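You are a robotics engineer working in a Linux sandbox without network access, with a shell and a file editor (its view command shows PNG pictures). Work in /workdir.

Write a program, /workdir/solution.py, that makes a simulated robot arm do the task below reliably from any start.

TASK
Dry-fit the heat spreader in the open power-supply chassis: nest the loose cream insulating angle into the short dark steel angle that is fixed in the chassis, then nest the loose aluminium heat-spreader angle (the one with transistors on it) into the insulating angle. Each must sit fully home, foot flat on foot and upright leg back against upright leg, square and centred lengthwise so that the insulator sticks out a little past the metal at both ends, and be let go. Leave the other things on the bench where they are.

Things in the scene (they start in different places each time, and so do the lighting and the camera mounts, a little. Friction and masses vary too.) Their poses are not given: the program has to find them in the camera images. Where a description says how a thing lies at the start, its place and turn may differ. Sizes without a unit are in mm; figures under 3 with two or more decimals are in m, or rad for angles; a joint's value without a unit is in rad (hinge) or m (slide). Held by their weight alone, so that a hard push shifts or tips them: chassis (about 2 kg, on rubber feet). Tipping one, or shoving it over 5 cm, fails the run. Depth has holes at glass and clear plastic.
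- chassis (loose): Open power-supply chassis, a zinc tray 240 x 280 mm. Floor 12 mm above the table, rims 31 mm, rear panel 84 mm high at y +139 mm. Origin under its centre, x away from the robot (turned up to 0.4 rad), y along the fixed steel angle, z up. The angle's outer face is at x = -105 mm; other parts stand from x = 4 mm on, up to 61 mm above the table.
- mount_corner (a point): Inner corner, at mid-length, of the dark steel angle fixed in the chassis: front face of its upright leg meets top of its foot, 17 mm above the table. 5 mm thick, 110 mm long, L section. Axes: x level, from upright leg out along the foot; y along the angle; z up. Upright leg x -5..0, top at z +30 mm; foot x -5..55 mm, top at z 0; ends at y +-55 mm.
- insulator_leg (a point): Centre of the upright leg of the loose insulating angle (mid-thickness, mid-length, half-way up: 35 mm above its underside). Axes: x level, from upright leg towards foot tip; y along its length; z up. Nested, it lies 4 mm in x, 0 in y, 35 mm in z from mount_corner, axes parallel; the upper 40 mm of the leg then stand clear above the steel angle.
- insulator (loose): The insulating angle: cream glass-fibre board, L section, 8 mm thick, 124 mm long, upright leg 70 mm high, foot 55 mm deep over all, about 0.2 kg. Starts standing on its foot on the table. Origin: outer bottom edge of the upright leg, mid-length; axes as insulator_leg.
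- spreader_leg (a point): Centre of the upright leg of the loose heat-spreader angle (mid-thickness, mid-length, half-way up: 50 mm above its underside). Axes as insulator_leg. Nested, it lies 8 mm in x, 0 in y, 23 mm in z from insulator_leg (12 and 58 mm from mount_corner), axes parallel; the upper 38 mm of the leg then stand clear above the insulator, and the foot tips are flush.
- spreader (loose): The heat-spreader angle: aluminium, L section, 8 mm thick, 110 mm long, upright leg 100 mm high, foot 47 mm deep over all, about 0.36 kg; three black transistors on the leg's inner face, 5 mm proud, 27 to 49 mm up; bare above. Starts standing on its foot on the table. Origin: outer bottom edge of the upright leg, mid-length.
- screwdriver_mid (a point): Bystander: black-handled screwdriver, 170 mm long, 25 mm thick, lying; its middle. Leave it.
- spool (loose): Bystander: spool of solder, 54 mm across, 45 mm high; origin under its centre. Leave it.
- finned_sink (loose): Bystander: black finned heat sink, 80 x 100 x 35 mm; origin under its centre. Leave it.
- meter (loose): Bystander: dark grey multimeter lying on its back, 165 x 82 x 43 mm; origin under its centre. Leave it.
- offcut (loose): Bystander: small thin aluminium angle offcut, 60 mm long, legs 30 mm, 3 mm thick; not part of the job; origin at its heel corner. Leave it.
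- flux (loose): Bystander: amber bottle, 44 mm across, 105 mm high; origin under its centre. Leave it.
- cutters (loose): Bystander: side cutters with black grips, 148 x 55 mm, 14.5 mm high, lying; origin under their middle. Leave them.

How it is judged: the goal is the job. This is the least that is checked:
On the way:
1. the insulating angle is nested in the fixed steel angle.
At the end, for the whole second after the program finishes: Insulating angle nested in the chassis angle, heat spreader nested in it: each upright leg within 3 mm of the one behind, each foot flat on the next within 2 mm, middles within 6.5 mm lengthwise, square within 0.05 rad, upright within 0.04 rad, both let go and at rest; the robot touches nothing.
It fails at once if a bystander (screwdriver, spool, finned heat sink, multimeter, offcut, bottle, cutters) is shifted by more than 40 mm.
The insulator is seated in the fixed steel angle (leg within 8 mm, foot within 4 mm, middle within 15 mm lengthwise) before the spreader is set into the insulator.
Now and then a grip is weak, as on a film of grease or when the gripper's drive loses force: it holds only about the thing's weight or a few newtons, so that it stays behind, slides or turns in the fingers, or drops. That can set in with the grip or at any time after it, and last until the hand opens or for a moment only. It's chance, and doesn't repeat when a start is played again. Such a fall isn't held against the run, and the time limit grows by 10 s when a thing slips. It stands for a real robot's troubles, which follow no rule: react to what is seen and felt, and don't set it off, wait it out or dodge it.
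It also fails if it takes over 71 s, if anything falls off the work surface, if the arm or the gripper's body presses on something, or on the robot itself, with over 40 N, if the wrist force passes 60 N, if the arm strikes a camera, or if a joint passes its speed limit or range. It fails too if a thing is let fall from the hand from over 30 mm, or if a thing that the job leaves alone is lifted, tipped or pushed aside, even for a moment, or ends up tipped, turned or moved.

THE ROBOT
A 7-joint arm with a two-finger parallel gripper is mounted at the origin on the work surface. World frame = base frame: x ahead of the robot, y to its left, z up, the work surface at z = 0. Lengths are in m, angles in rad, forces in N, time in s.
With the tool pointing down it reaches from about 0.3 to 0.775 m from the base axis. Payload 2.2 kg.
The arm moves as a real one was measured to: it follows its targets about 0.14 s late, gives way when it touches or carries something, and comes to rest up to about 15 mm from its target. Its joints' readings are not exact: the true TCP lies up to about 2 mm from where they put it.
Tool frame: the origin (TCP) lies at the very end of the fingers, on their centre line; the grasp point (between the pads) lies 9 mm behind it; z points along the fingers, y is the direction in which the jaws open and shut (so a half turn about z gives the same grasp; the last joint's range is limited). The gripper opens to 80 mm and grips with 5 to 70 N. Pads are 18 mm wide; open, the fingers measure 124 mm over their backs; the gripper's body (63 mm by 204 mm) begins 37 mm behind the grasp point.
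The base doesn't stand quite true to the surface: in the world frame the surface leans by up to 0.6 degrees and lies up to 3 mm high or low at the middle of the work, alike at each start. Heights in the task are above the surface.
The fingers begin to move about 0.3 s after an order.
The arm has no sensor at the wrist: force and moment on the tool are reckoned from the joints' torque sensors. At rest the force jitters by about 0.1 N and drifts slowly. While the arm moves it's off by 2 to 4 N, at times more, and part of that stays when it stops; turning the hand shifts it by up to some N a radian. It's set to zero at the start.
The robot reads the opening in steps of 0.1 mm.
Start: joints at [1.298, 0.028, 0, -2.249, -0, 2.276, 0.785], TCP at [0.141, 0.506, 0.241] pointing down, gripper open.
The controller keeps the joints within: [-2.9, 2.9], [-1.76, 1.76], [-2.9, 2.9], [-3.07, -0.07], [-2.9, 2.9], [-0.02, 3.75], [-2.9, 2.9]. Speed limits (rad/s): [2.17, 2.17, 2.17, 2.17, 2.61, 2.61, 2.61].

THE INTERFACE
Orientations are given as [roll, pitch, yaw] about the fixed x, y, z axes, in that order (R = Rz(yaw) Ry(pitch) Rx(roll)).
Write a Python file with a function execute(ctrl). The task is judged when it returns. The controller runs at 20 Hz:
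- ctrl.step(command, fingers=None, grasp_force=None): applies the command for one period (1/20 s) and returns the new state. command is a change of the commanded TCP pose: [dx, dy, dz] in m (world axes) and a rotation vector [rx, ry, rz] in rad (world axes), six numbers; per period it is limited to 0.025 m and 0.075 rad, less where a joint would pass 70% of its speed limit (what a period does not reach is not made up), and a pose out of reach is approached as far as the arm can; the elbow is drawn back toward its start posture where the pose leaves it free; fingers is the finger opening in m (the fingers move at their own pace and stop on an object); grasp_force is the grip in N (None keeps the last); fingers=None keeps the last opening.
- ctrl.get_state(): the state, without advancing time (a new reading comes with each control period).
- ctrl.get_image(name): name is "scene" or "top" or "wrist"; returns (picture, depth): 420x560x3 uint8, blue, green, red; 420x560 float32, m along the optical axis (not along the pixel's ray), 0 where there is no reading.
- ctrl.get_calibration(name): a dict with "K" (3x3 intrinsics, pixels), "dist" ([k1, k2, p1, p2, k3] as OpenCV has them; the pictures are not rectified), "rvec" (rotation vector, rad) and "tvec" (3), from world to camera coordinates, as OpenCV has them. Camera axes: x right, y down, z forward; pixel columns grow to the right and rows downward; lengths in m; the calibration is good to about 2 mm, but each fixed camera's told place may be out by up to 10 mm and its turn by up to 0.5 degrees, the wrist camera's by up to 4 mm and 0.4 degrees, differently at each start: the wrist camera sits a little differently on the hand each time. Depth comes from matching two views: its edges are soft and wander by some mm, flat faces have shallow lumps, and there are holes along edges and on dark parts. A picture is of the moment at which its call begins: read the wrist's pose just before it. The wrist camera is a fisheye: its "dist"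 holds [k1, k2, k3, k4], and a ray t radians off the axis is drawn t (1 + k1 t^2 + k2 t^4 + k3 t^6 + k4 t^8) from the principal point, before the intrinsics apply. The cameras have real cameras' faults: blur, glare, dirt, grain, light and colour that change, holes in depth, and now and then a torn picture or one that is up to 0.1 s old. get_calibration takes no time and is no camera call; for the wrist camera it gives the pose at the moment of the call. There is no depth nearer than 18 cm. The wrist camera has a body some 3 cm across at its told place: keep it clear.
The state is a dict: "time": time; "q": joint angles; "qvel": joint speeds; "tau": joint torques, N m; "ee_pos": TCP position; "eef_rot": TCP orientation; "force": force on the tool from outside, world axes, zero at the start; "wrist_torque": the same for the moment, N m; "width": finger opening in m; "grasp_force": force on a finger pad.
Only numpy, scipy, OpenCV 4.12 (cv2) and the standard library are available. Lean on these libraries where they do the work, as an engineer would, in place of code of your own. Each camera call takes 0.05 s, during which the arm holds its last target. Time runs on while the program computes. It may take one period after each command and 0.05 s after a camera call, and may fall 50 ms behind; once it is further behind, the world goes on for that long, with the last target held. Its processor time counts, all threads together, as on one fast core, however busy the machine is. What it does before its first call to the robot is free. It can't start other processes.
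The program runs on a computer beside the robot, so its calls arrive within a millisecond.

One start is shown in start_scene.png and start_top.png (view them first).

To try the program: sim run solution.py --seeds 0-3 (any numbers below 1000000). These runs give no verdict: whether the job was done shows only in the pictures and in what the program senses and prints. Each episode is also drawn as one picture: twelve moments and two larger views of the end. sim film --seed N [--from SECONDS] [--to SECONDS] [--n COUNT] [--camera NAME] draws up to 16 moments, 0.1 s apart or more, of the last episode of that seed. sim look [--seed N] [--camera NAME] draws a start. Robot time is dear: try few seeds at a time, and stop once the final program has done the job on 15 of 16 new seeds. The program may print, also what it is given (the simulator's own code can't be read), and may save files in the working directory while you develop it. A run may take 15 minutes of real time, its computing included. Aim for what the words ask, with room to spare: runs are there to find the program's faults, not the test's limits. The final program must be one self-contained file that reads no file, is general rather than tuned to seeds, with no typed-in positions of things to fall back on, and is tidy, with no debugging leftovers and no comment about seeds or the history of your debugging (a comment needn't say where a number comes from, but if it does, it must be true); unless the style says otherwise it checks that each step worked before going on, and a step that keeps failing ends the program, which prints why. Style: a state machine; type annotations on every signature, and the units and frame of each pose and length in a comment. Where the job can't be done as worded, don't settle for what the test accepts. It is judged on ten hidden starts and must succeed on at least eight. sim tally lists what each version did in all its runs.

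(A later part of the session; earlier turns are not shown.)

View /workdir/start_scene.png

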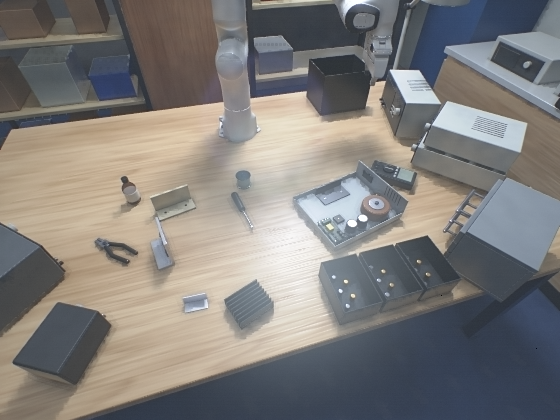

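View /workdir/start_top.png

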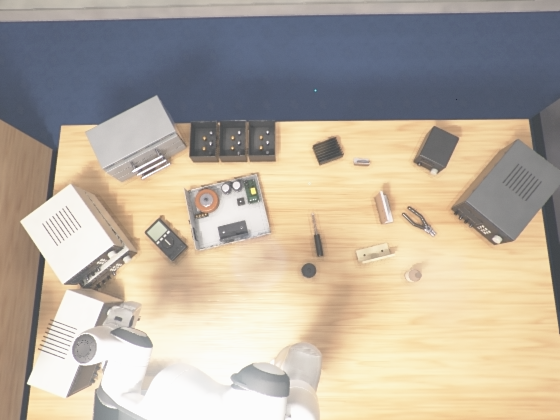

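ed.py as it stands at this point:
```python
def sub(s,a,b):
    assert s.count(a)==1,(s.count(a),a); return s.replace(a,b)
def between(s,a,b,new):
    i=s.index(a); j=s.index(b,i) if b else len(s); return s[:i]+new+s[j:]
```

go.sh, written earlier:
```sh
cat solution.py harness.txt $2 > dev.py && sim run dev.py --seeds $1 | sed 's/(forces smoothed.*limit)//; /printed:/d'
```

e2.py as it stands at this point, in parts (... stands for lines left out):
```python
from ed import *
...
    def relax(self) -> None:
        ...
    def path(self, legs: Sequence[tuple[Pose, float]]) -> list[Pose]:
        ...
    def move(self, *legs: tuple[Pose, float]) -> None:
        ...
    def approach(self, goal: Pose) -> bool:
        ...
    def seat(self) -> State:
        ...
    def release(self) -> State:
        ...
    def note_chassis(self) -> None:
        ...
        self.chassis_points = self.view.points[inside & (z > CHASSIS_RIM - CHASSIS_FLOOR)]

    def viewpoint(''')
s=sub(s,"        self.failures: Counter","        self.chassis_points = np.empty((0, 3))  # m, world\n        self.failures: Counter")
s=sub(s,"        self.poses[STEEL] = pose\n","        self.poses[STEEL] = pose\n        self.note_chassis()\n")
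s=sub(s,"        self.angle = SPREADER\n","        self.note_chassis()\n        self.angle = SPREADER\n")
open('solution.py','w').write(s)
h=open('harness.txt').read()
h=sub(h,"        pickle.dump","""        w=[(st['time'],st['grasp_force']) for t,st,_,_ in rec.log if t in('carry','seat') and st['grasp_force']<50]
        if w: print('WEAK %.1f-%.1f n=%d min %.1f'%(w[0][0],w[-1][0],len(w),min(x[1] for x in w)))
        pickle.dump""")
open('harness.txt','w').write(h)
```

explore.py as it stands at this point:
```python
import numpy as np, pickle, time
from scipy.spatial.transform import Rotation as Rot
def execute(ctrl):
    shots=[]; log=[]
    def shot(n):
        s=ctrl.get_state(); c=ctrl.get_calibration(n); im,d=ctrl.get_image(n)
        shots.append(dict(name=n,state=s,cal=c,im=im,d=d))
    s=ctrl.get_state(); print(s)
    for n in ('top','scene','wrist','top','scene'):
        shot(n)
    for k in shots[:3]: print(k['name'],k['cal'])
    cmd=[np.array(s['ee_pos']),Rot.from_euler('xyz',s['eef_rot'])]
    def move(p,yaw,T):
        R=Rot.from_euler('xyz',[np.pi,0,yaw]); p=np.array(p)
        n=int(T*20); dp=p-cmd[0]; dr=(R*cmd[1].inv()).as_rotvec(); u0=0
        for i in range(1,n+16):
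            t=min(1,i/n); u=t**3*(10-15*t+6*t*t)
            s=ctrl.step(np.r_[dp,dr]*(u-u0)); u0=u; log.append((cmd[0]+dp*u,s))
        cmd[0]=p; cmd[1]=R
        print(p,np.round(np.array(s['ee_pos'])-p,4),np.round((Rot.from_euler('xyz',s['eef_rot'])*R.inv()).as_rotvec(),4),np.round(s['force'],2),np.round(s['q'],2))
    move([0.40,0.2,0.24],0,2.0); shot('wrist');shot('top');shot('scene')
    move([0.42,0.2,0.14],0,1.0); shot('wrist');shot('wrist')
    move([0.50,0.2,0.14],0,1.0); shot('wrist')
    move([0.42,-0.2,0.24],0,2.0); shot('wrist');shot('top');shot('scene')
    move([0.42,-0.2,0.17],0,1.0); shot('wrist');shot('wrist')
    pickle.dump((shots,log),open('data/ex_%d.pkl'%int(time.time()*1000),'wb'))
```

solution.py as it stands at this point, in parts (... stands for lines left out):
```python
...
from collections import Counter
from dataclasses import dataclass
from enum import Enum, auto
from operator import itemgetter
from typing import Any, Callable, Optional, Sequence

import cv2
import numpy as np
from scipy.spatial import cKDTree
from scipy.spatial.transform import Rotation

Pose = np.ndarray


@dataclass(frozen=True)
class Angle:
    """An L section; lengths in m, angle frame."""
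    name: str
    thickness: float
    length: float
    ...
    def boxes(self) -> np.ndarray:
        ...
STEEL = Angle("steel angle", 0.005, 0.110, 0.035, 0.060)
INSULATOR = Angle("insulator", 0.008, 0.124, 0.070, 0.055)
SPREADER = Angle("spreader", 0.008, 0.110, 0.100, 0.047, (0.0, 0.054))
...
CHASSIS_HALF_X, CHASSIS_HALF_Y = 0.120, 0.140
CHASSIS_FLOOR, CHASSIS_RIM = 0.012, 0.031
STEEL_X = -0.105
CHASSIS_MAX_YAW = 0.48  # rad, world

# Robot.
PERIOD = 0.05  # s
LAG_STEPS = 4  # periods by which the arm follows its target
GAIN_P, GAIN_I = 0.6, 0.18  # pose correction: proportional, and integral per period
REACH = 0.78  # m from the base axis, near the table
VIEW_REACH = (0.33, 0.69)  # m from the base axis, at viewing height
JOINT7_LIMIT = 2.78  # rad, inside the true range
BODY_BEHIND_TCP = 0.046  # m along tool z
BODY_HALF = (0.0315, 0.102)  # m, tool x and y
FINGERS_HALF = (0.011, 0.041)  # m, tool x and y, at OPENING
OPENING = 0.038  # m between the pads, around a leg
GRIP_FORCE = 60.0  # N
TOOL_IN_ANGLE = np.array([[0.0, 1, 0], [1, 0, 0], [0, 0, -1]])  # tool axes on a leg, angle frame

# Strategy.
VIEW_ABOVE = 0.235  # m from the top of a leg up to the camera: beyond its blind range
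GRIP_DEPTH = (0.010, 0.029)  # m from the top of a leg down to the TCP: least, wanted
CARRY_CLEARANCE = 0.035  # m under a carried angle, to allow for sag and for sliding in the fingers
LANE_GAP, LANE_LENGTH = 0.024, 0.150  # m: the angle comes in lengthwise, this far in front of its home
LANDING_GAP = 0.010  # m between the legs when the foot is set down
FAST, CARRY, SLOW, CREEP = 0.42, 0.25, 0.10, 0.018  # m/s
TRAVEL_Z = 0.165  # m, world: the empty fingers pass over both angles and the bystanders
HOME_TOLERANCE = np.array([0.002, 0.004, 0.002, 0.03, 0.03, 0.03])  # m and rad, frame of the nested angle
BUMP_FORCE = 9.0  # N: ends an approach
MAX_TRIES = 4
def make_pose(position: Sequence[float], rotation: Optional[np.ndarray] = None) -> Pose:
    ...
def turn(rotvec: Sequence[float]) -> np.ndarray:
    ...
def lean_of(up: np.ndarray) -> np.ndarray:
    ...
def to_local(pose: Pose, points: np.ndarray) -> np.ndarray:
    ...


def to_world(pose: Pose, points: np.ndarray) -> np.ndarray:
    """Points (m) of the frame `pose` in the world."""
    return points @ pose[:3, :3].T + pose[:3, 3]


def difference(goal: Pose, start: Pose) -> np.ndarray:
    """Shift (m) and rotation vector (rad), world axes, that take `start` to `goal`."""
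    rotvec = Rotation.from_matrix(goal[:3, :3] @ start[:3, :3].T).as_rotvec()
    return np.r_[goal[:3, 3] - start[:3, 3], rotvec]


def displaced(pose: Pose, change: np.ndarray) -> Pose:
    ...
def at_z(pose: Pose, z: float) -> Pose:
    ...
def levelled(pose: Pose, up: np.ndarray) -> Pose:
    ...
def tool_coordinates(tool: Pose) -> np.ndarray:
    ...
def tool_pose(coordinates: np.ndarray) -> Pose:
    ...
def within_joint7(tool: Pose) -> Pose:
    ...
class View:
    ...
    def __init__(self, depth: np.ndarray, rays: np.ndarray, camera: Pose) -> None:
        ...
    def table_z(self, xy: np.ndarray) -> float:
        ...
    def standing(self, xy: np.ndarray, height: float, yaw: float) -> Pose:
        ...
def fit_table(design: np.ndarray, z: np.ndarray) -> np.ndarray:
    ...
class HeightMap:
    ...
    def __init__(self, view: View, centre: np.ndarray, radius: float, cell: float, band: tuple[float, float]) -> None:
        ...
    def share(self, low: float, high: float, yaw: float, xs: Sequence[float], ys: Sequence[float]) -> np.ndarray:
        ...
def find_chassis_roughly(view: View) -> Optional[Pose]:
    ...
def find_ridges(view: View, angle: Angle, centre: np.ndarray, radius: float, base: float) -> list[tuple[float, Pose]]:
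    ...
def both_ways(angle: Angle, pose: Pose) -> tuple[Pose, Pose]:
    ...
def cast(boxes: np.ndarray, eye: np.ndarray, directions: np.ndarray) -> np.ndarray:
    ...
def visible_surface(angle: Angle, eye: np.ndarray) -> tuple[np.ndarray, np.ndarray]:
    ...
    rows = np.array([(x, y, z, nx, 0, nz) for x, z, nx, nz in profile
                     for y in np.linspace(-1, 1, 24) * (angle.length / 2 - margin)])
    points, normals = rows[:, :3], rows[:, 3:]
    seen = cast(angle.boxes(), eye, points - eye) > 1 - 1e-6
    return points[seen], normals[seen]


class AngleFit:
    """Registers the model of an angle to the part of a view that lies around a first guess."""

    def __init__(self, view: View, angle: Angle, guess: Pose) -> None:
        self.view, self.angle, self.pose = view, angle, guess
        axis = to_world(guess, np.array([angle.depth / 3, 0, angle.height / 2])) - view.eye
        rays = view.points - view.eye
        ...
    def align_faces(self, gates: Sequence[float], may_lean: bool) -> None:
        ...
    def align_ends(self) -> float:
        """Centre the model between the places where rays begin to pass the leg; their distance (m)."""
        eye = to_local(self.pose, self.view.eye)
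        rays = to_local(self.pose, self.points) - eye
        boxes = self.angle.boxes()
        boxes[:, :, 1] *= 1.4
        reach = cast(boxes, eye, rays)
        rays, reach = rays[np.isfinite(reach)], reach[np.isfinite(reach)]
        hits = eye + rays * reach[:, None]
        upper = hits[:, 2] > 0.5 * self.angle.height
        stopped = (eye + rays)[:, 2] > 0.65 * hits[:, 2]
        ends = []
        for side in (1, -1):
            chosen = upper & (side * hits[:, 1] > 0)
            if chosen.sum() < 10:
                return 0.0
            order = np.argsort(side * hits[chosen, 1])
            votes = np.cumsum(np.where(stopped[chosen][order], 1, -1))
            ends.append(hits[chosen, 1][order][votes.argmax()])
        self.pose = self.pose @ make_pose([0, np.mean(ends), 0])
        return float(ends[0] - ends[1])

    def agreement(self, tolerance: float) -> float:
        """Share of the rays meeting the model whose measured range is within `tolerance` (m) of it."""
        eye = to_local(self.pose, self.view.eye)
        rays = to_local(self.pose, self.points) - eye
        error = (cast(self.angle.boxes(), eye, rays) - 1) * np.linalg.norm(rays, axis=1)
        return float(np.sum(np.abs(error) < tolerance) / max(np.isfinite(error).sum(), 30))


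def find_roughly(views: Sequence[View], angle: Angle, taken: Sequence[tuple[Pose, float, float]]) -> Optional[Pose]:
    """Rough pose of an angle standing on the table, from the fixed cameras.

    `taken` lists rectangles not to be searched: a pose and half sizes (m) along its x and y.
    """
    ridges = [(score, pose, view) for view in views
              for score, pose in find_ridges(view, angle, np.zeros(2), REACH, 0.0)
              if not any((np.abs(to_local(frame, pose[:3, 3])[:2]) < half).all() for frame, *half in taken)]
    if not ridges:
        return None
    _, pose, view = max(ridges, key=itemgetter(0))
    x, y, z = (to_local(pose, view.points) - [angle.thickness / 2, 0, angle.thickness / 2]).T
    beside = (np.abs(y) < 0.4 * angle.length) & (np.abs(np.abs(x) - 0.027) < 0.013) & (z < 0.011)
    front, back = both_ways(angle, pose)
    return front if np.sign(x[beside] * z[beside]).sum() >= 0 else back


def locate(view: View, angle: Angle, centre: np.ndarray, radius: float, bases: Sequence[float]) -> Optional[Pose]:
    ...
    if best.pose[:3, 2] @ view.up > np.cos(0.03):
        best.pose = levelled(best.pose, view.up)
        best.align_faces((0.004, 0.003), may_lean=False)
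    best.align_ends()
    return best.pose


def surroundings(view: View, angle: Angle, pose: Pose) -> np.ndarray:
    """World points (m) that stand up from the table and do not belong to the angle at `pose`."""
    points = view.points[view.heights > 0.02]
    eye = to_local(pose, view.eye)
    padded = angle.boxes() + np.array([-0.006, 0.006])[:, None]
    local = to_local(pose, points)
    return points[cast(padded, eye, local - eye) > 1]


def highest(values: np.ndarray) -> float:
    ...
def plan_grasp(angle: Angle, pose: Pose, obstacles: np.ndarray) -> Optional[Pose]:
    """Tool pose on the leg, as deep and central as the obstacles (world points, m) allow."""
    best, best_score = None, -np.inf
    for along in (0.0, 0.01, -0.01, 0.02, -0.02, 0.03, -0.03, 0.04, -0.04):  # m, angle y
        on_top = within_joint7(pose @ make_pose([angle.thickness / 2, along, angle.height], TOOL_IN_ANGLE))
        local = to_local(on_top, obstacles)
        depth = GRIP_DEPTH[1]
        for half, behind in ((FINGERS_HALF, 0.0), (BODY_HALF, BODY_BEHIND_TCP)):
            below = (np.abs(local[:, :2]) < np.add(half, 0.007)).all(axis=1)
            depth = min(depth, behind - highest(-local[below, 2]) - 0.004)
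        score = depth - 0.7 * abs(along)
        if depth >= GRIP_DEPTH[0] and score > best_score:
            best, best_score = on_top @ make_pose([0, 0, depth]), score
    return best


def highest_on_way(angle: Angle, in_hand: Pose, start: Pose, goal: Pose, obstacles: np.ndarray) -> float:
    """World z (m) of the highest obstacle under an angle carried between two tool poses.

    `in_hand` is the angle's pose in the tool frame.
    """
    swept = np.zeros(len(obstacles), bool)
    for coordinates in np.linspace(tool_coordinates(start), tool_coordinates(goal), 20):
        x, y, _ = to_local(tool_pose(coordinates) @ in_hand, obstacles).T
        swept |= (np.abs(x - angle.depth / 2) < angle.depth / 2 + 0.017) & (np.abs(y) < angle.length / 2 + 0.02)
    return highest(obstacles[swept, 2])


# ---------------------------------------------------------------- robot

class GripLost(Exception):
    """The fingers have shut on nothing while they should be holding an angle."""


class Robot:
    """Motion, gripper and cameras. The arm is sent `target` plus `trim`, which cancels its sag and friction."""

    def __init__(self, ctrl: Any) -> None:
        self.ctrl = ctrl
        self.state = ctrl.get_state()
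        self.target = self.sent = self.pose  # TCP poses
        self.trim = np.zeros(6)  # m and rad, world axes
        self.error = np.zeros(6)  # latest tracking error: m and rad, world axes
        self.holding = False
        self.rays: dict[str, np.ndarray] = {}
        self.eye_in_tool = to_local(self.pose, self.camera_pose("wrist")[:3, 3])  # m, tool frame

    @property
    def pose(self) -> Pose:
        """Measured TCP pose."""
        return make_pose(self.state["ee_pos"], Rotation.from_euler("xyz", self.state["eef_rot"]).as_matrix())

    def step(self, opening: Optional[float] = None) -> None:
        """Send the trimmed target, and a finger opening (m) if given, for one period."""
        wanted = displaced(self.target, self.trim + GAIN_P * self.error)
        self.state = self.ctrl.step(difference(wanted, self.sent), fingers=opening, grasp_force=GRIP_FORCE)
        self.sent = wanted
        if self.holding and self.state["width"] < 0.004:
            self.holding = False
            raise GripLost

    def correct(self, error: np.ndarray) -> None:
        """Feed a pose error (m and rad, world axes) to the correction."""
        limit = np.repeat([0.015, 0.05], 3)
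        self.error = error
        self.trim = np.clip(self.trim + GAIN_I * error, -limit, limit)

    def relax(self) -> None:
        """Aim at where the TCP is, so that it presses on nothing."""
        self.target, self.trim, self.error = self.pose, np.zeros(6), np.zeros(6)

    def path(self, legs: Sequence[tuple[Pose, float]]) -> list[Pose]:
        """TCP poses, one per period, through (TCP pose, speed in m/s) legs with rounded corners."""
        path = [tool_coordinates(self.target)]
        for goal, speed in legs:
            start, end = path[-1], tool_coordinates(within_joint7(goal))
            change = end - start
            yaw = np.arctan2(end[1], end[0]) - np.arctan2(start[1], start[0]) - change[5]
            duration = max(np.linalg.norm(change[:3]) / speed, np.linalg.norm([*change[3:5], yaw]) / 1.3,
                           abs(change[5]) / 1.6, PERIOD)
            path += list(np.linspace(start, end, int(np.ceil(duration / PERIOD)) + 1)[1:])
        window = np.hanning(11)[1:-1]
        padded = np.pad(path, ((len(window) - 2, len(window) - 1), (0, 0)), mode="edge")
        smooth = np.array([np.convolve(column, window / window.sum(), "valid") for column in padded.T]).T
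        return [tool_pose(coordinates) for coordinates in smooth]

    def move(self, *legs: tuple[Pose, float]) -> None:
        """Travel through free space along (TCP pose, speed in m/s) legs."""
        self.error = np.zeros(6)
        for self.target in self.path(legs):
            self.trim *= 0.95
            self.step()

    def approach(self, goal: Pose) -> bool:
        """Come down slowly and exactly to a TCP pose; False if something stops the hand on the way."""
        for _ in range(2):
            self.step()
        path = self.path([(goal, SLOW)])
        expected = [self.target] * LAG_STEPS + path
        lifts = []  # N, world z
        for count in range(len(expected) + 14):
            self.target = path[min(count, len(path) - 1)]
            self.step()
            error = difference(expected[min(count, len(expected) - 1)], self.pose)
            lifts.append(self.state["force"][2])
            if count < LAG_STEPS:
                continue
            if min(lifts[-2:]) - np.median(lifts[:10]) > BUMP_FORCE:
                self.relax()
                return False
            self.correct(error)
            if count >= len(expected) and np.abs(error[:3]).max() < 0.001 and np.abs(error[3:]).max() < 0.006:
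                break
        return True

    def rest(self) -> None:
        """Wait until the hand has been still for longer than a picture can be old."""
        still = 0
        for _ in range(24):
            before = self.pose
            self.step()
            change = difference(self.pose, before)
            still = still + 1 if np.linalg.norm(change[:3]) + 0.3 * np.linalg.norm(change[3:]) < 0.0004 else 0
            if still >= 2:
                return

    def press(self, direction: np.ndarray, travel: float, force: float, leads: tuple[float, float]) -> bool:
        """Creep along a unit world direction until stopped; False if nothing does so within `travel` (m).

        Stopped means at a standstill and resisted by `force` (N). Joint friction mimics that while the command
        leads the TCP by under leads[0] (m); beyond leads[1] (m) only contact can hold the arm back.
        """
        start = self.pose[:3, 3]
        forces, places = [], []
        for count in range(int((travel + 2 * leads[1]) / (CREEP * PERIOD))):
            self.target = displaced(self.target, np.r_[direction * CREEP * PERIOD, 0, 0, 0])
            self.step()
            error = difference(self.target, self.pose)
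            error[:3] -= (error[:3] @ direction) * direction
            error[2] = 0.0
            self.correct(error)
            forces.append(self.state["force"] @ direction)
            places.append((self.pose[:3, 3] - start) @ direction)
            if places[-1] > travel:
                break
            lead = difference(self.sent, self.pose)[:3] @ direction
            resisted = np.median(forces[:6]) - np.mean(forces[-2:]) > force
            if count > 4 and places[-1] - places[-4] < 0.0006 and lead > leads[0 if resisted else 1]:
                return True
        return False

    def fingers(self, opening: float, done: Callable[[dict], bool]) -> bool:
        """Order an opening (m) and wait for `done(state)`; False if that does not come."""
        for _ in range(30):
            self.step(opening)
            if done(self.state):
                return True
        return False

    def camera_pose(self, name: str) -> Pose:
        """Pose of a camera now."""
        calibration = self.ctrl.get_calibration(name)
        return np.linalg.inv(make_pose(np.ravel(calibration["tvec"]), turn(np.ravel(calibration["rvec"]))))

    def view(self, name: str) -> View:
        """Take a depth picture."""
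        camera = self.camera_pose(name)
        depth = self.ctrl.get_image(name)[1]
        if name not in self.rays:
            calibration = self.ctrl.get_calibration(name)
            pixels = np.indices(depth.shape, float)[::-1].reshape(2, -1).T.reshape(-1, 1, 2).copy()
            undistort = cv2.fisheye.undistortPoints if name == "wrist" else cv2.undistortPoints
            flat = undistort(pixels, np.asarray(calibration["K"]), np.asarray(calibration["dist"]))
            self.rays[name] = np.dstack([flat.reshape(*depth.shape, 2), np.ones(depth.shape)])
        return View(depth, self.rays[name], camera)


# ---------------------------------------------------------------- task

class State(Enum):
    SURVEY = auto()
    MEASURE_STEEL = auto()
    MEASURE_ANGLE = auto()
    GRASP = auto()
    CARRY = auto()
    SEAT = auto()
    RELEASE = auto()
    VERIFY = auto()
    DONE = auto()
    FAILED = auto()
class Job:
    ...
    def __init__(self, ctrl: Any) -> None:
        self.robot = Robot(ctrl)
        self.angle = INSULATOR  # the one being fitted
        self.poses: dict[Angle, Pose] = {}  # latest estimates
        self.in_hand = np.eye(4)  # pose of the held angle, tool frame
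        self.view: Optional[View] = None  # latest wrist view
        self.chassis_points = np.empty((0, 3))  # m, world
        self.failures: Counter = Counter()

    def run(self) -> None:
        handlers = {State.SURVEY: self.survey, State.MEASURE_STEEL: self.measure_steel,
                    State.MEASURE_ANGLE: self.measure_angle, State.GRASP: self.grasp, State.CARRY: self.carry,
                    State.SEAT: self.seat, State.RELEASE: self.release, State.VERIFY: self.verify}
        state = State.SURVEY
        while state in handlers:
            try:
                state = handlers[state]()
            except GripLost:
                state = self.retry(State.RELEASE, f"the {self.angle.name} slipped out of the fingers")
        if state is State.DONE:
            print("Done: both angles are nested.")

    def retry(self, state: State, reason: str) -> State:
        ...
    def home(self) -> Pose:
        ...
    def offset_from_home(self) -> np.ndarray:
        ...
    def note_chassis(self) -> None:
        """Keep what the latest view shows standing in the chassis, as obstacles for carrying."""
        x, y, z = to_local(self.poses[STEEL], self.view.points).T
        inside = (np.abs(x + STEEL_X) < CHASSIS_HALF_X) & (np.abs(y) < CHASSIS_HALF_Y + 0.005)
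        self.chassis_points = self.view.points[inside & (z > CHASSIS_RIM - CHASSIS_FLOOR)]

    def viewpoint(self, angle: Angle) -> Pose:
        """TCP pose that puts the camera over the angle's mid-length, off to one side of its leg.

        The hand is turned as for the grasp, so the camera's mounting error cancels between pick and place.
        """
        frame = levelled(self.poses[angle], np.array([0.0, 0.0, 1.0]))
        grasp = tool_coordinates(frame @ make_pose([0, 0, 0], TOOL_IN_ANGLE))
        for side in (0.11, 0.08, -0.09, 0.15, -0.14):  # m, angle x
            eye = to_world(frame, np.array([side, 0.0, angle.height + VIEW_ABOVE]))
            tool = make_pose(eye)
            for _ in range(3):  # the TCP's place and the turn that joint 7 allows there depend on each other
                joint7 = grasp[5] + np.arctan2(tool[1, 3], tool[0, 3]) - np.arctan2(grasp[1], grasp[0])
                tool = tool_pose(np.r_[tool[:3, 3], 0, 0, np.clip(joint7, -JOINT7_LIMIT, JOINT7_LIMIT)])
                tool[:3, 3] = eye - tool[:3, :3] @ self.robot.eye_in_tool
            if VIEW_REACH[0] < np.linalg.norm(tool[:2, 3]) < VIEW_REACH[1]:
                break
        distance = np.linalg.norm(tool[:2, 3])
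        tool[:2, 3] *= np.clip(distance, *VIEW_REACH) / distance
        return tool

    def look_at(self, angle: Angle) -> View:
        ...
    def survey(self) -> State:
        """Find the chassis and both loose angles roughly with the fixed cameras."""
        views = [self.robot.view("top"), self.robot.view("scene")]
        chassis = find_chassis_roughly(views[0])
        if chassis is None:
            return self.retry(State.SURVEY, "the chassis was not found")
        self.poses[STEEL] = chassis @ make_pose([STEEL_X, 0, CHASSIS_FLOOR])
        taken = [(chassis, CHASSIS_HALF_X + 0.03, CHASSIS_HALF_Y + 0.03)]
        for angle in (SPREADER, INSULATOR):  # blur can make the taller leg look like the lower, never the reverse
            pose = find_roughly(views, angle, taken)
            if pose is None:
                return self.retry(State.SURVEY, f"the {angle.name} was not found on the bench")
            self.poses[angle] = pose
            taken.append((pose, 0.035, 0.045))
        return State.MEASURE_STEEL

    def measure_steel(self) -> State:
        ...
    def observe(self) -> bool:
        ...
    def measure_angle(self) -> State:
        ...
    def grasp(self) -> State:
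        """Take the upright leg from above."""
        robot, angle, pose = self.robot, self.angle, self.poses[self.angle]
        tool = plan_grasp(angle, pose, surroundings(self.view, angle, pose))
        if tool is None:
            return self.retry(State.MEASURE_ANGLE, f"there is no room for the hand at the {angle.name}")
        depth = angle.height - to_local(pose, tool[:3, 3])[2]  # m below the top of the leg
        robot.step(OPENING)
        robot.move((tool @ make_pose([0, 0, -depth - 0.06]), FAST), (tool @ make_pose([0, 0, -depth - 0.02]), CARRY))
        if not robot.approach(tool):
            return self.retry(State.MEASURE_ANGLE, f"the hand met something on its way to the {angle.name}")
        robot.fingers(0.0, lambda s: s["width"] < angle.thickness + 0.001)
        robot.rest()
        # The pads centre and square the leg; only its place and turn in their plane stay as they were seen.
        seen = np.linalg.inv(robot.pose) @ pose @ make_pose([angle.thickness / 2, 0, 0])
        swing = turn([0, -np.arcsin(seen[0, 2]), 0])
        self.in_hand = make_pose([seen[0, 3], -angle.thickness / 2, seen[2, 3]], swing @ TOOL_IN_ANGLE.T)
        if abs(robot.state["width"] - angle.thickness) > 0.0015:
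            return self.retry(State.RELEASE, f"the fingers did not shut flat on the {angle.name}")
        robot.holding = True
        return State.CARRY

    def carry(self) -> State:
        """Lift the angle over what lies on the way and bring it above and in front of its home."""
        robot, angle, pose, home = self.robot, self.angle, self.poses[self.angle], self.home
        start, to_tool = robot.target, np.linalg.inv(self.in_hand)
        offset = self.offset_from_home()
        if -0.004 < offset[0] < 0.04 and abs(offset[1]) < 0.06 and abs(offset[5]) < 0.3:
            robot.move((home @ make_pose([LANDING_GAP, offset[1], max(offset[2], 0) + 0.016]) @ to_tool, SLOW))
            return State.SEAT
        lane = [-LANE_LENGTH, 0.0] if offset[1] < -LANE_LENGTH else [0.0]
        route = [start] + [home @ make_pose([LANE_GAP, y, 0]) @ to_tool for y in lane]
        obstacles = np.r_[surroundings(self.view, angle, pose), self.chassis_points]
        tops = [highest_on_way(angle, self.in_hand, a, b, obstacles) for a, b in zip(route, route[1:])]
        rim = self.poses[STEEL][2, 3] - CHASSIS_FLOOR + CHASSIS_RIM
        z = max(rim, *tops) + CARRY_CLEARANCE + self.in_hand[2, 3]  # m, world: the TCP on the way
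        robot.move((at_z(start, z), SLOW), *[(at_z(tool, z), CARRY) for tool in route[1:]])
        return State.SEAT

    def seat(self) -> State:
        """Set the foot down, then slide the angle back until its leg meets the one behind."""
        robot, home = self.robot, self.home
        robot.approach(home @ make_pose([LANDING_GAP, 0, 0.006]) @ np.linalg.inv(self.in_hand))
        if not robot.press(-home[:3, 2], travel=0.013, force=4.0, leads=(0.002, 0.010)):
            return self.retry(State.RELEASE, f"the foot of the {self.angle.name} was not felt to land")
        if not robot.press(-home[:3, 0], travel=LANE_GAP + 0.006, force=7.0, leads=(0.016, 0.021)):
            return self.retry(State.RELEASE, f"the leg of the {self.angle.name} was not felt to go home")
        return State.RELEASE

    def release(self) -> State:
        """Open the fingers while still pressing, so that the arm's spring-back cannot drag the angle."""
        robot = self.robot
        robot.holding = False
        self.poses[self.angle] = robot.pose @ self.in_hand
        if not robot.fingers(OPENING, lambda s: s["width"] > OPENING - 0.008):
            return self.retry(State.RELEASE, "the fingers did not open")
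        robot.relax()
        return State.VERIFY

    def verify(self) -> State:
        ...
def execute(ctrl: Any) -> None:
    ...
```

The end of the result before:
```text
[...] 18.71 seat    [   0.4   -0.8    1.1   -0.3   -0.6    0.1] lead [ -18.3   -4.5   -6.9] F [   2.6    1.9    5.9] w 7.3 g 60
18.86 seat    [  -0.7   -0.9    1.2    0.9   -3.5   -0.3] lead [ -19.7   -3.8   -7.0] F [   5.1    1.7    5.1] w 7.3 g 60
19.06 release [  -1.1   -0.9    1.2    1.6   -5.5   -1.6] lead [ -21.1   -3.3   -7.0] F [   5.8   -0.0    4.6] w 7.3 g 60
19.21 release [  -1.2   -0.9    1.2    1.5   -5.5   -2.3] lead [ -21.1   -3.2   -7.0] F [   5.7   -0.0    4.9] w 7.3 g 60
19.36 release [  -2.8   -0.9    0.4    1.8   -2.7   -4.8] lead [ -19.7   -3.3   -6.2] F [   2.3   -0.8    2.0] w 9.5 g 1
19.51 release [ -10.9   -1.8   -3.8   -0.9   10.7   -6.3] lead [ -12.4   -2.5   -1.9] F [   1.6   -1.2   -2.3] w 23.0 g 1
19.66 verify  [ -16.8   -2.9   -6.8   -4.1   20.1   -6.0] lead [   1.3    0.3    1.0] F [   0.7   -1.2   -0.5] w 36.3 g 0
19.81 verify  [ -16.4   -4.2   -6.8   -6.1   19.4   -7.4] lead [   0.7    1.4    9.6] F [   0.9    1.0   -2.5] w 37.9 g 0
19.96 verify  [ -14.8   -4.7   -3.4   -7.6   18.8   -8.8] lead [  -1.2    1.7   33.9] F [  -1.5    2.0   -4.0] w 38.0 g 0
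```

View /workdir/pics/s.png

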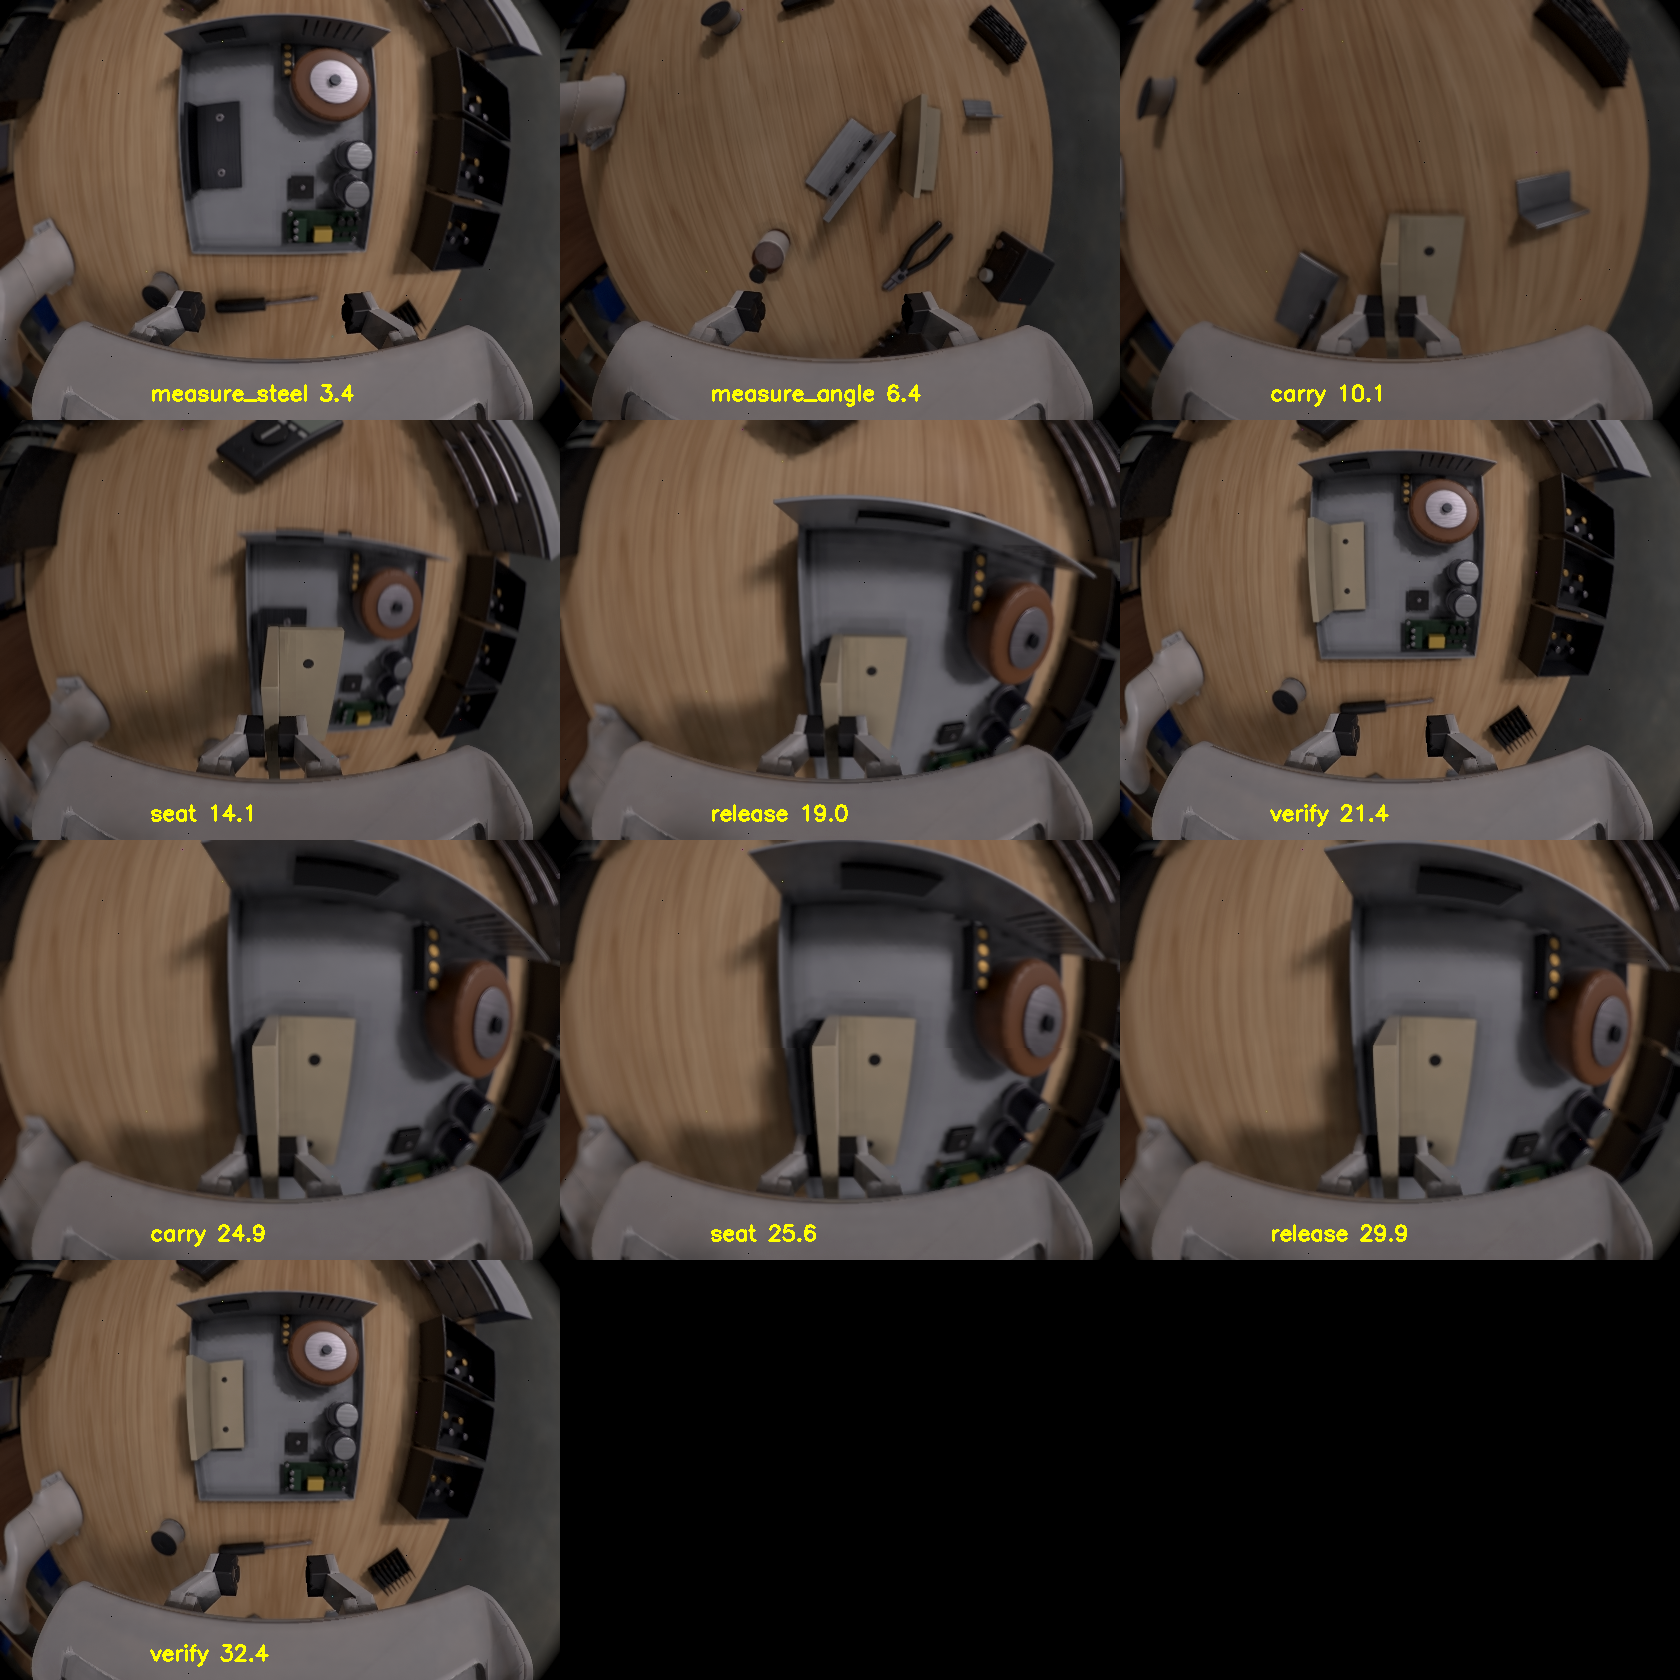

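```bash
cd /workdir; cat > e3.py <<'E'
from ed import *
s=open('solution.py').read()
s=sub(s,"GRIP_DEPTH = (0.010, 0.029)","GRIP_DEPTH = (0.008, 0.029)")
s=sub(s,"highest(-local[below, 2]) - 0.004)","highest(-local[below, 2]) - 0.003)")
s=sub(s,"view.heights > 0.02]","view.heights > 0.008]")
s=between(s,"def highest_on_way(","# ---------------------------------------------------------------- robot",'''def highest_on_route(angle: Angle, in_hand: Pose, route: Sequence[Pose], obstacles: np.ndarray) -> float:
    """World z (m) of the highest obstacle (world points, m) under an angle carried through tool poses.

    `in_hand` is the angle's pose in the tool frame. The result is -inf over bare table.
    """
    corners = [tool_coordinates(tool) for tool in route]
    swept = np.zeros(len(obstacles), bool)
    for coordinates in np.vstack([corners[0], *(np.linspace(a, b, 16)[1:] for a, b in zip(corners, corners[1:]))]):
        x, y, _ = to_local(tool_pose(coordinates) @ in_hand, obstacles).T
        swept |= (np.abs(x - angle.depth / 2) < angle.depth / 2 + 0.017) & (np.abs(y) < angle.length / 2 + 0.02)
    return highest(obstacles[swept, 2])


def plan_route(angle: Angle, in_hand: Pose, direct: list[Pose], obstacles: np.ndarray,
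               rim_z: float) -> tuple[list[Pose], float]:
    """The direct route of tool poses, or one that first steps aside from something tall; and the world z (m) to clear.

    `in_hand` is the angle's pose in the tool frame, `obstacles` are world points (m), `rim_z` is world z (m).
    """
    tall = obstacles[obstacles[:, 2] > rim_z][::2]
    best, best_z = direct, max(rim_z, highest_on_route(angle, in_hand, direct, tall))
    for distance in (0.05, 0.10):  # m
        for bearing in np.linspace(0, 2 * np.pi, 8, endpoint=False):
            aside = displaced(direct[0], distance * np.array([np.cos(bearing), np.sin(bearing), 0, 0, 0, 0]))
            aside = tool_pose(np.r_[aside[:3, 3], tool_coordinates(direct[0])[3:]])
            if best_z > rim_z + 0.025 and EASY_REACH[0] < np.linalg.norm(aside[:2, 3]) < REACH - 0.03:
                route = [direct[0], aside, *direct[1:]]
                z = max(rim_z, highest_on_route(angle, in_hand, route, tall))
                if z < best_z - 0.025:
                    best, best_z = route, z
    return best, best_z


''')
s=sub(s,"def surroundings(",'''def insulator_ends(view: View, pose: Pose) -> tuple[float, float]:
    """The y (m, frame `pose`) of both ends of the nested insulator's foot, which show beyond the spreader."""
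    x, y, z = to_local(pose, view.points).T
    strip = (x > 0.025) & (x < 0.05) & (np.abs(y) < 0.085) & (z < 0.02)
    return find_ends(y[strip], z[strip] > (INSULATOR.thickness - STEEL.thickness) / 2)


def surroundings(''')
s=sub(s,"class AngleFit:",'''def find_ends(y: np.ndarray, solid: np.ndarray) -> tuple[float, float]:
    """Low and high end (m) of the stretch about y = 0 that best explains which samples at `y` (m) are solid."""
    ends = []
    for side in (-1, 1):
        order = np.argsort(side * y)[np.sum(side * y <= 0):]
        ends.append(float(y[order][np.cumsum(np.where(solid[order], 1, -1)).argmax()]) if len(order) else 0.0)
    return ends[0], ends[1]


class AngleFit:''')
s=between(s,"        ends = []\n        for side in (1, -1)","    def agreement",'''        low, high = find_ends(hits[upper, 1], stopped[upper])
        self.pose = self.pose @ make_pose([0, (low + high) / 2, 0])
        return high - low

''')
s=s.replace("VIEW_REACH","EASY_REACH")
s=sub(s,"        self.holding = False\n        self.rays","        self.holding = False\n        self.weak_periods = 0  # for how long the pads have felt much less than the ordered force\n        self.rays")
s=sub(s,"        self.sent = wanted\n","        self.sent = wanted\n        self.weak_periods = self.weak_periods + 1 if self.state[\"grasp_force\"] < 0.6 * GRIP_FORCE else 0\n")
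s=between(s,"    def move(","    def approach(",'''    def move(self, *legs: tuple[Pose, float], stop: Optional[Callable[[], bool]] = None) -> bool:
        """Travel through free space along (TCP pose, speed in m/s) legs; False if `stop()` ends it early."""
        self.error = np.zeros(6)
        for target in self.path(legs):
            self.target = target
            self.trim *= 0.95
            self.step()
            if stop is not None and stop():
                return False
        return True

''')
s=between(s,"        obstacles = np.r_[surroundings","    def seat(",'''        obstacles = np.r_[surroundings(self.view, angle, pose), self.chassis_points, self.bench_points]
        rim_z = self.poses[STEEL][2, 3] - CHASSIS_FLOOR + CHASSIS_RIM  # m, world
        route, top_z = plan_route(angle, self.in_hand, route, obstacles, rim_z)
        hang = self.in_hand[2, 3] + abs(self.in_hand[2, 1]) * angle.length / 2  # m from the TCP down to the foot
        z = max(top_z + CARRY_CLEARANCE + hang, start[2, 3] + 0.02)  # m, world: the TCP on the way

        def weak_over_free_place() -> bool:
            return robot.weak_periods >= 2 and (
                np.linalg.norm(difference(robot.target, start)[[0, 1, 5]] * [1, 1, 0.06]) < 0.005
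                or highest_on_route(angle, self.in_hand, [robot.target], obstacles) == -np.inf)

        legs = [(at_z(start, z), SLOW)] + [(at_z(tool, z), CARRY) for tool in route[1:]]
        if not robot.move(*legs, stop=weak_over_free_place):
            return self.retry(State.SET_DOWN, f"the grip on the {angle.name} went weak")
        return State.SEAT

    def set_down(self) -> State:
        """Put a weakly held angle straight down on the table, to take it afresh."""
        robot = self.robot
        held = levelled(robot.target @ self.in_hand, self.view.up)
        robot.approach(at_z(held, self.view.table_z(held[:2, 3]) + 0.002) @ np.linalg.inv(self.in_hand))
        return State.RELEASE

''')
s=sub(s,"    SEAT = auto()","    SET_DOWN = auto()\n    SEAT = auto()")
s=sub(s,"                    State.SEAT: self.seat, State.RELEASE: self.release, State.VERIFY: self.verify}","                    State.SET_DOWN: self.set_down, State.SEAT: self.seat, State.RELEASE: self.release,\n                    State.VERIFY: self.verify}")
s=sub(s,"        if not robot.press(-home[:3, 0]","        robot.ease(home[:3, 2])\n        if not robot.press(-home[:3, 0]")
s=sub(s,"    def path(",'''    def ease(self, axis: np.ndarray) -> None:
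        """Stop pressing along a unit world axis."""
        lead = difference(self.sent, self.pose)[:3] @ axis
        self.target = displaced(self.target, np.r_[-lead * axis, 0, 0, 0])

    def path(''')
s=between(s,"    def fingers(","    def camera_pose(",'''    def fingers(self, opening: float, within: float) -> bool:
        """Order an opening (m) and wait until the fingers are `within` (m) of it; False if they never are."""
        for _ in range(30):
            self.step(opening)
            if abs(self.state["width"] - opening) < within:
                return True
        return False

''')
s=sub(s,'robot.fingers(0.0, lambda s: s["width"] < angle.thickness + 0.001)','robot.fingers(0.0, within=angle.thickness + 0.0005)')
s=between(s,"        if not robot.fingers(OPENING","        return State.VERIFY",'''        robot.fingers(OPENING, within=OPENING - robot.state["width"] - 0.0005)
        robot.relax()
        if not robot.fingers(OPENING, within=0.008):
            return self.retry(State.RELEASE, "the fingers did not open")
''')
s=sub(s,"Open the fingers while still pressing, so that the arm's spring-back cannot drag the angle.","Let go. The arm presses on until the pads part, so that its spring-back cannot drag the angle.")
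s=sub(s,"(z > CHASSIS_RIM - CHASSIS_FLOOR)]","(z > -0.004)]")
s=sub(s,"        self.failures: Counter","        self.bench_points = np.empty((0, 3))  # m, world xy and height: the bystanders\n        self.failures: Counter")
s=sub(s,"        return State.MEASURE_STEEL\n",'''        points = np.c_[views[0].points[:, :2], views[0].heights][views[0].heights > 0.012]
        job_areas = [taken[0], (self.poses[SPREADER], 0.09, 0.10), (self.poses[INSULATOR], 0.09, 0.10)]
        self.bench_points = points[~in_areas(points, job_areas)]
        return State.MEASURE_STEEL
''')
s=sub(s,"if not any((np.abs(to_local(frame, pose[:3, 3])[:2]) < half).all() for frame, *half in taken)]","if not in_areas(pose[:3, 3], taken)]")
s=sub(s,'''taken: Sequence[tuple[Pose, float, float]]) -> Optional[Pose]:
    """Rough pose of an angle standing on the table, from the fixed cameras.

    `taken` lists rectangles not to be searched: a pose and half sizes (m) along its x and y.
    """''','''taken: Sequence[Area]) -> Optional[Pose]:
    """Rough pose of an angle standing on the table outside the `taken` areas, from the fixed cameras."""''')
s=sub(s,"Pose = np.ndarray\n","Pose = np.ndarray\nArea = tuple[Pose, float, float]  # a rectangle: its centre, and half sizes (m) along that frame's x and y\n")
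s=sub(s,"def difference(",'''def in_areas(points: np.ndarray, areas: Sequence[Area]) -> np.ndarray:
    """Whether each world point (m) lies over one of the areas."""
    return np.any([(np.abs(to_local(pose, points)[..., :2]) < half).all(axis=-1) for pose, *half in areas], axis=0)


def difference(''')
open('solution.py','w').write(s)
h=open('harness.txt').read()
h=sub(h,"if t in('carry','seat') and","if t in('carry','seat','set_down') and")
h=sub(h,"        pickle.dump","""        print('carry z',[round(1e3*(max(st['ee_pos'][2] for t,st,_,_ in rec.log if a[1]<st['time']<=b[1])-a[3][2,3])) for a,b in zip(rec.ev,rec.ev[1:]) if a[0]=='carry'],'ends',np.round(insulator_ends(job.view,job.poses[INSULATOR]),4))
        pickle.dump""")
open('harness.txt','w').write(h)
E
python3 e3.py; bash go.sh 6-11 | grep -v drawn
```

```text
seed 6: ran (37.88 s, 0.68 s of it while the program computed)
  peaks : {'wrist_N': 6.89, 'joint_speed': 0.62}
    The insulator is off home by [ 0.   0.8 -0.2] mm, [-0.    -0.     0.003] rad.
    The spreader is off home by [-0.2 -2.2 -0.1] mm, [-0.    -0.     0.006] rad.
    Done: both angles are nested.
    survey@0.0 measure_steel@0.4 measure_angle@3.7 grasp@6.3 carry@9.7 (depth 29 along -0 q7 -1.23) seat@12.4 release@17.2 verify@17.8 measure_angle@19.6 grasp@22.8 carry@26.3 (depth 29 along -0 q7 -2.66) seat@29.4 release@34.1 verify@34.8
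    data/r_16838532.pkl
    carry z [64, 62] ends [-0.0629  0.0633]
seed 7: ran (40.67 s, 0.62 s of it while the program computed)
  peaks : {'wrist_N': 6.95, 'joint_speed': 0.46}
    The insulator is off home by [ 0.1  0.1 -0.3] mm, [-0.001  0.    -0.001] rad.
    The spreader is off home by [0.1 0.5 0.1] mm, [ 0.    -0.     0.003] rad.
    Done: both angles are nested.
    survey@0.0 measure_steel@0.4 measure_angle@3.6 grasp@6.3 carry@9.7 (depth 29 along 20 q7 -1.60) seat@12.7 release@17.4 verify@18.0 measure_angle@19.8 grasp@23.5 carry@27.2 (depth 29 along 1 q7 2.46) seat@32.5 release@37.0 verify@37.6
    data/r_16840670.pkl
    carry z [63, 112] ends [-0.0636  0.0626]
seed 8: ran (39.98 s, 0.68 s of it while the program computed)
  peaks : {'wrist_N': 6.67, 'joint_speed': 0.52}
    The insulator is off home by [-0.3  1.1 -0. ] mm, [-0. -0. -0.] rad.
    The spreader is off home by [ 0.3 -0.1  0.2] mm, [-0.  0.  0.] rad.
    Done: both angles are nested.
    survey@0.0 measure_steel@0.4 measure_angle@3.8 grasp@5.8 carry@9.4 (depth 29 along -0 q7 -1.03) seat@11.9 release@16.4 verify@17.1 measure_angle@18.8 grasp@22.8 carry@26.6 (depth 29 along 1 q7 2.74) seat@32.0 release@36.3 verify@37.0
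    data/r_16840418.pkl
    carry z [55, 85] ends [-0.0613  0.0619]
seed 9: ran (39.51 s, 1.21 s of it while the program computed)
  peaks : {'wrist_N': 6.84, 'joint_speed': 0.62}
    The insulator is off home by [-0.1 -0.2 -0.2] mm, [-0.     0.    -0.001] rad.
    At 22.0 s: the spreader was not seen standing on its foot; trying again.
    The spreader is off home by [-0.  -3.9  0. ] mm, [-0.    -0.     0.002] rad.
    Done: both angles are nested.
    survey@0.0 measure_steel@0.4 measure_angle@3.5 grasp@6.3 carry@9.6 (depth 29 along -0 q7 -1.65) seat@12.6 release@17.4 verify@18.0 measure_angle@19.8 measure_angle@22.7 grasp@24.0 carry@27.6 (depth 29 along 1 q7 -2.78) seat@30.7 release@35.8 verify@36.4
    data/r_16840438.pkl
    carry z [55, 50] ends [-0.0642  0.0642]
seed 10: ran (36.33 s, 0.57 s of it while the program computed)
  peaks : {'wrist_N': 7.01, 'joint_speed': 0.52}
    The insulator is off home by [ 0.2 -0.8  0.1] mm, [ 0.     0.    -0.004] rad.
    The spreader is off home by [-0.5 -0.3  0. ] mm, [ 0.    -0.    -0.001] rad.
    Done: both angles are nested.
    survey@0.0 measure_steel@0.4 measure_angle@3.1 grasp@5.7 carry@8.7 (depth 11 along -0 q7 -1.57) seat@11.6 release@16.4 verify@17.1 measure_angle@18.9 grasp@21.5 carry@25.0 (depth 29 along -0 q7 -1.63) seat@28.0 release@32.7 verify@33.3
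    data/r_16876289.pkl
    carry z [64, 75] ends [-0.0621  0.0621]
seed 11: ran (37.66 s, 0.51 s of it while the program computed)
  peaks : {'wrist_N': 7.11, 'joint_speed': 0.46}
    The insulator is off home by [ 0.5 -0.6  0.1] mm, [ 0.    -0.    -0.003] rad.
    The spreader is off home by [ 0.1 -0.1  0. ] mm, [-0.     0.    -0.004] rad.
    Done: both angles are nested.
    survey@0.0 measure_steel@0.3 measure_angle@3.3 grasp@6.1 carry@9.1 (depth 12 along -0 q7 -0.96) seat@12.3 release@17.0 verify@17.7 measure_angle@19.4 grasp@21.7 carry@25.5 (depth 29 along -1 q7 -0.74) seat@28.9 release@34.0 verify@34.6
    data/r_16879011.pkl
    carry z [73, 71] ends [-0.063   0.0623]
6 run
```

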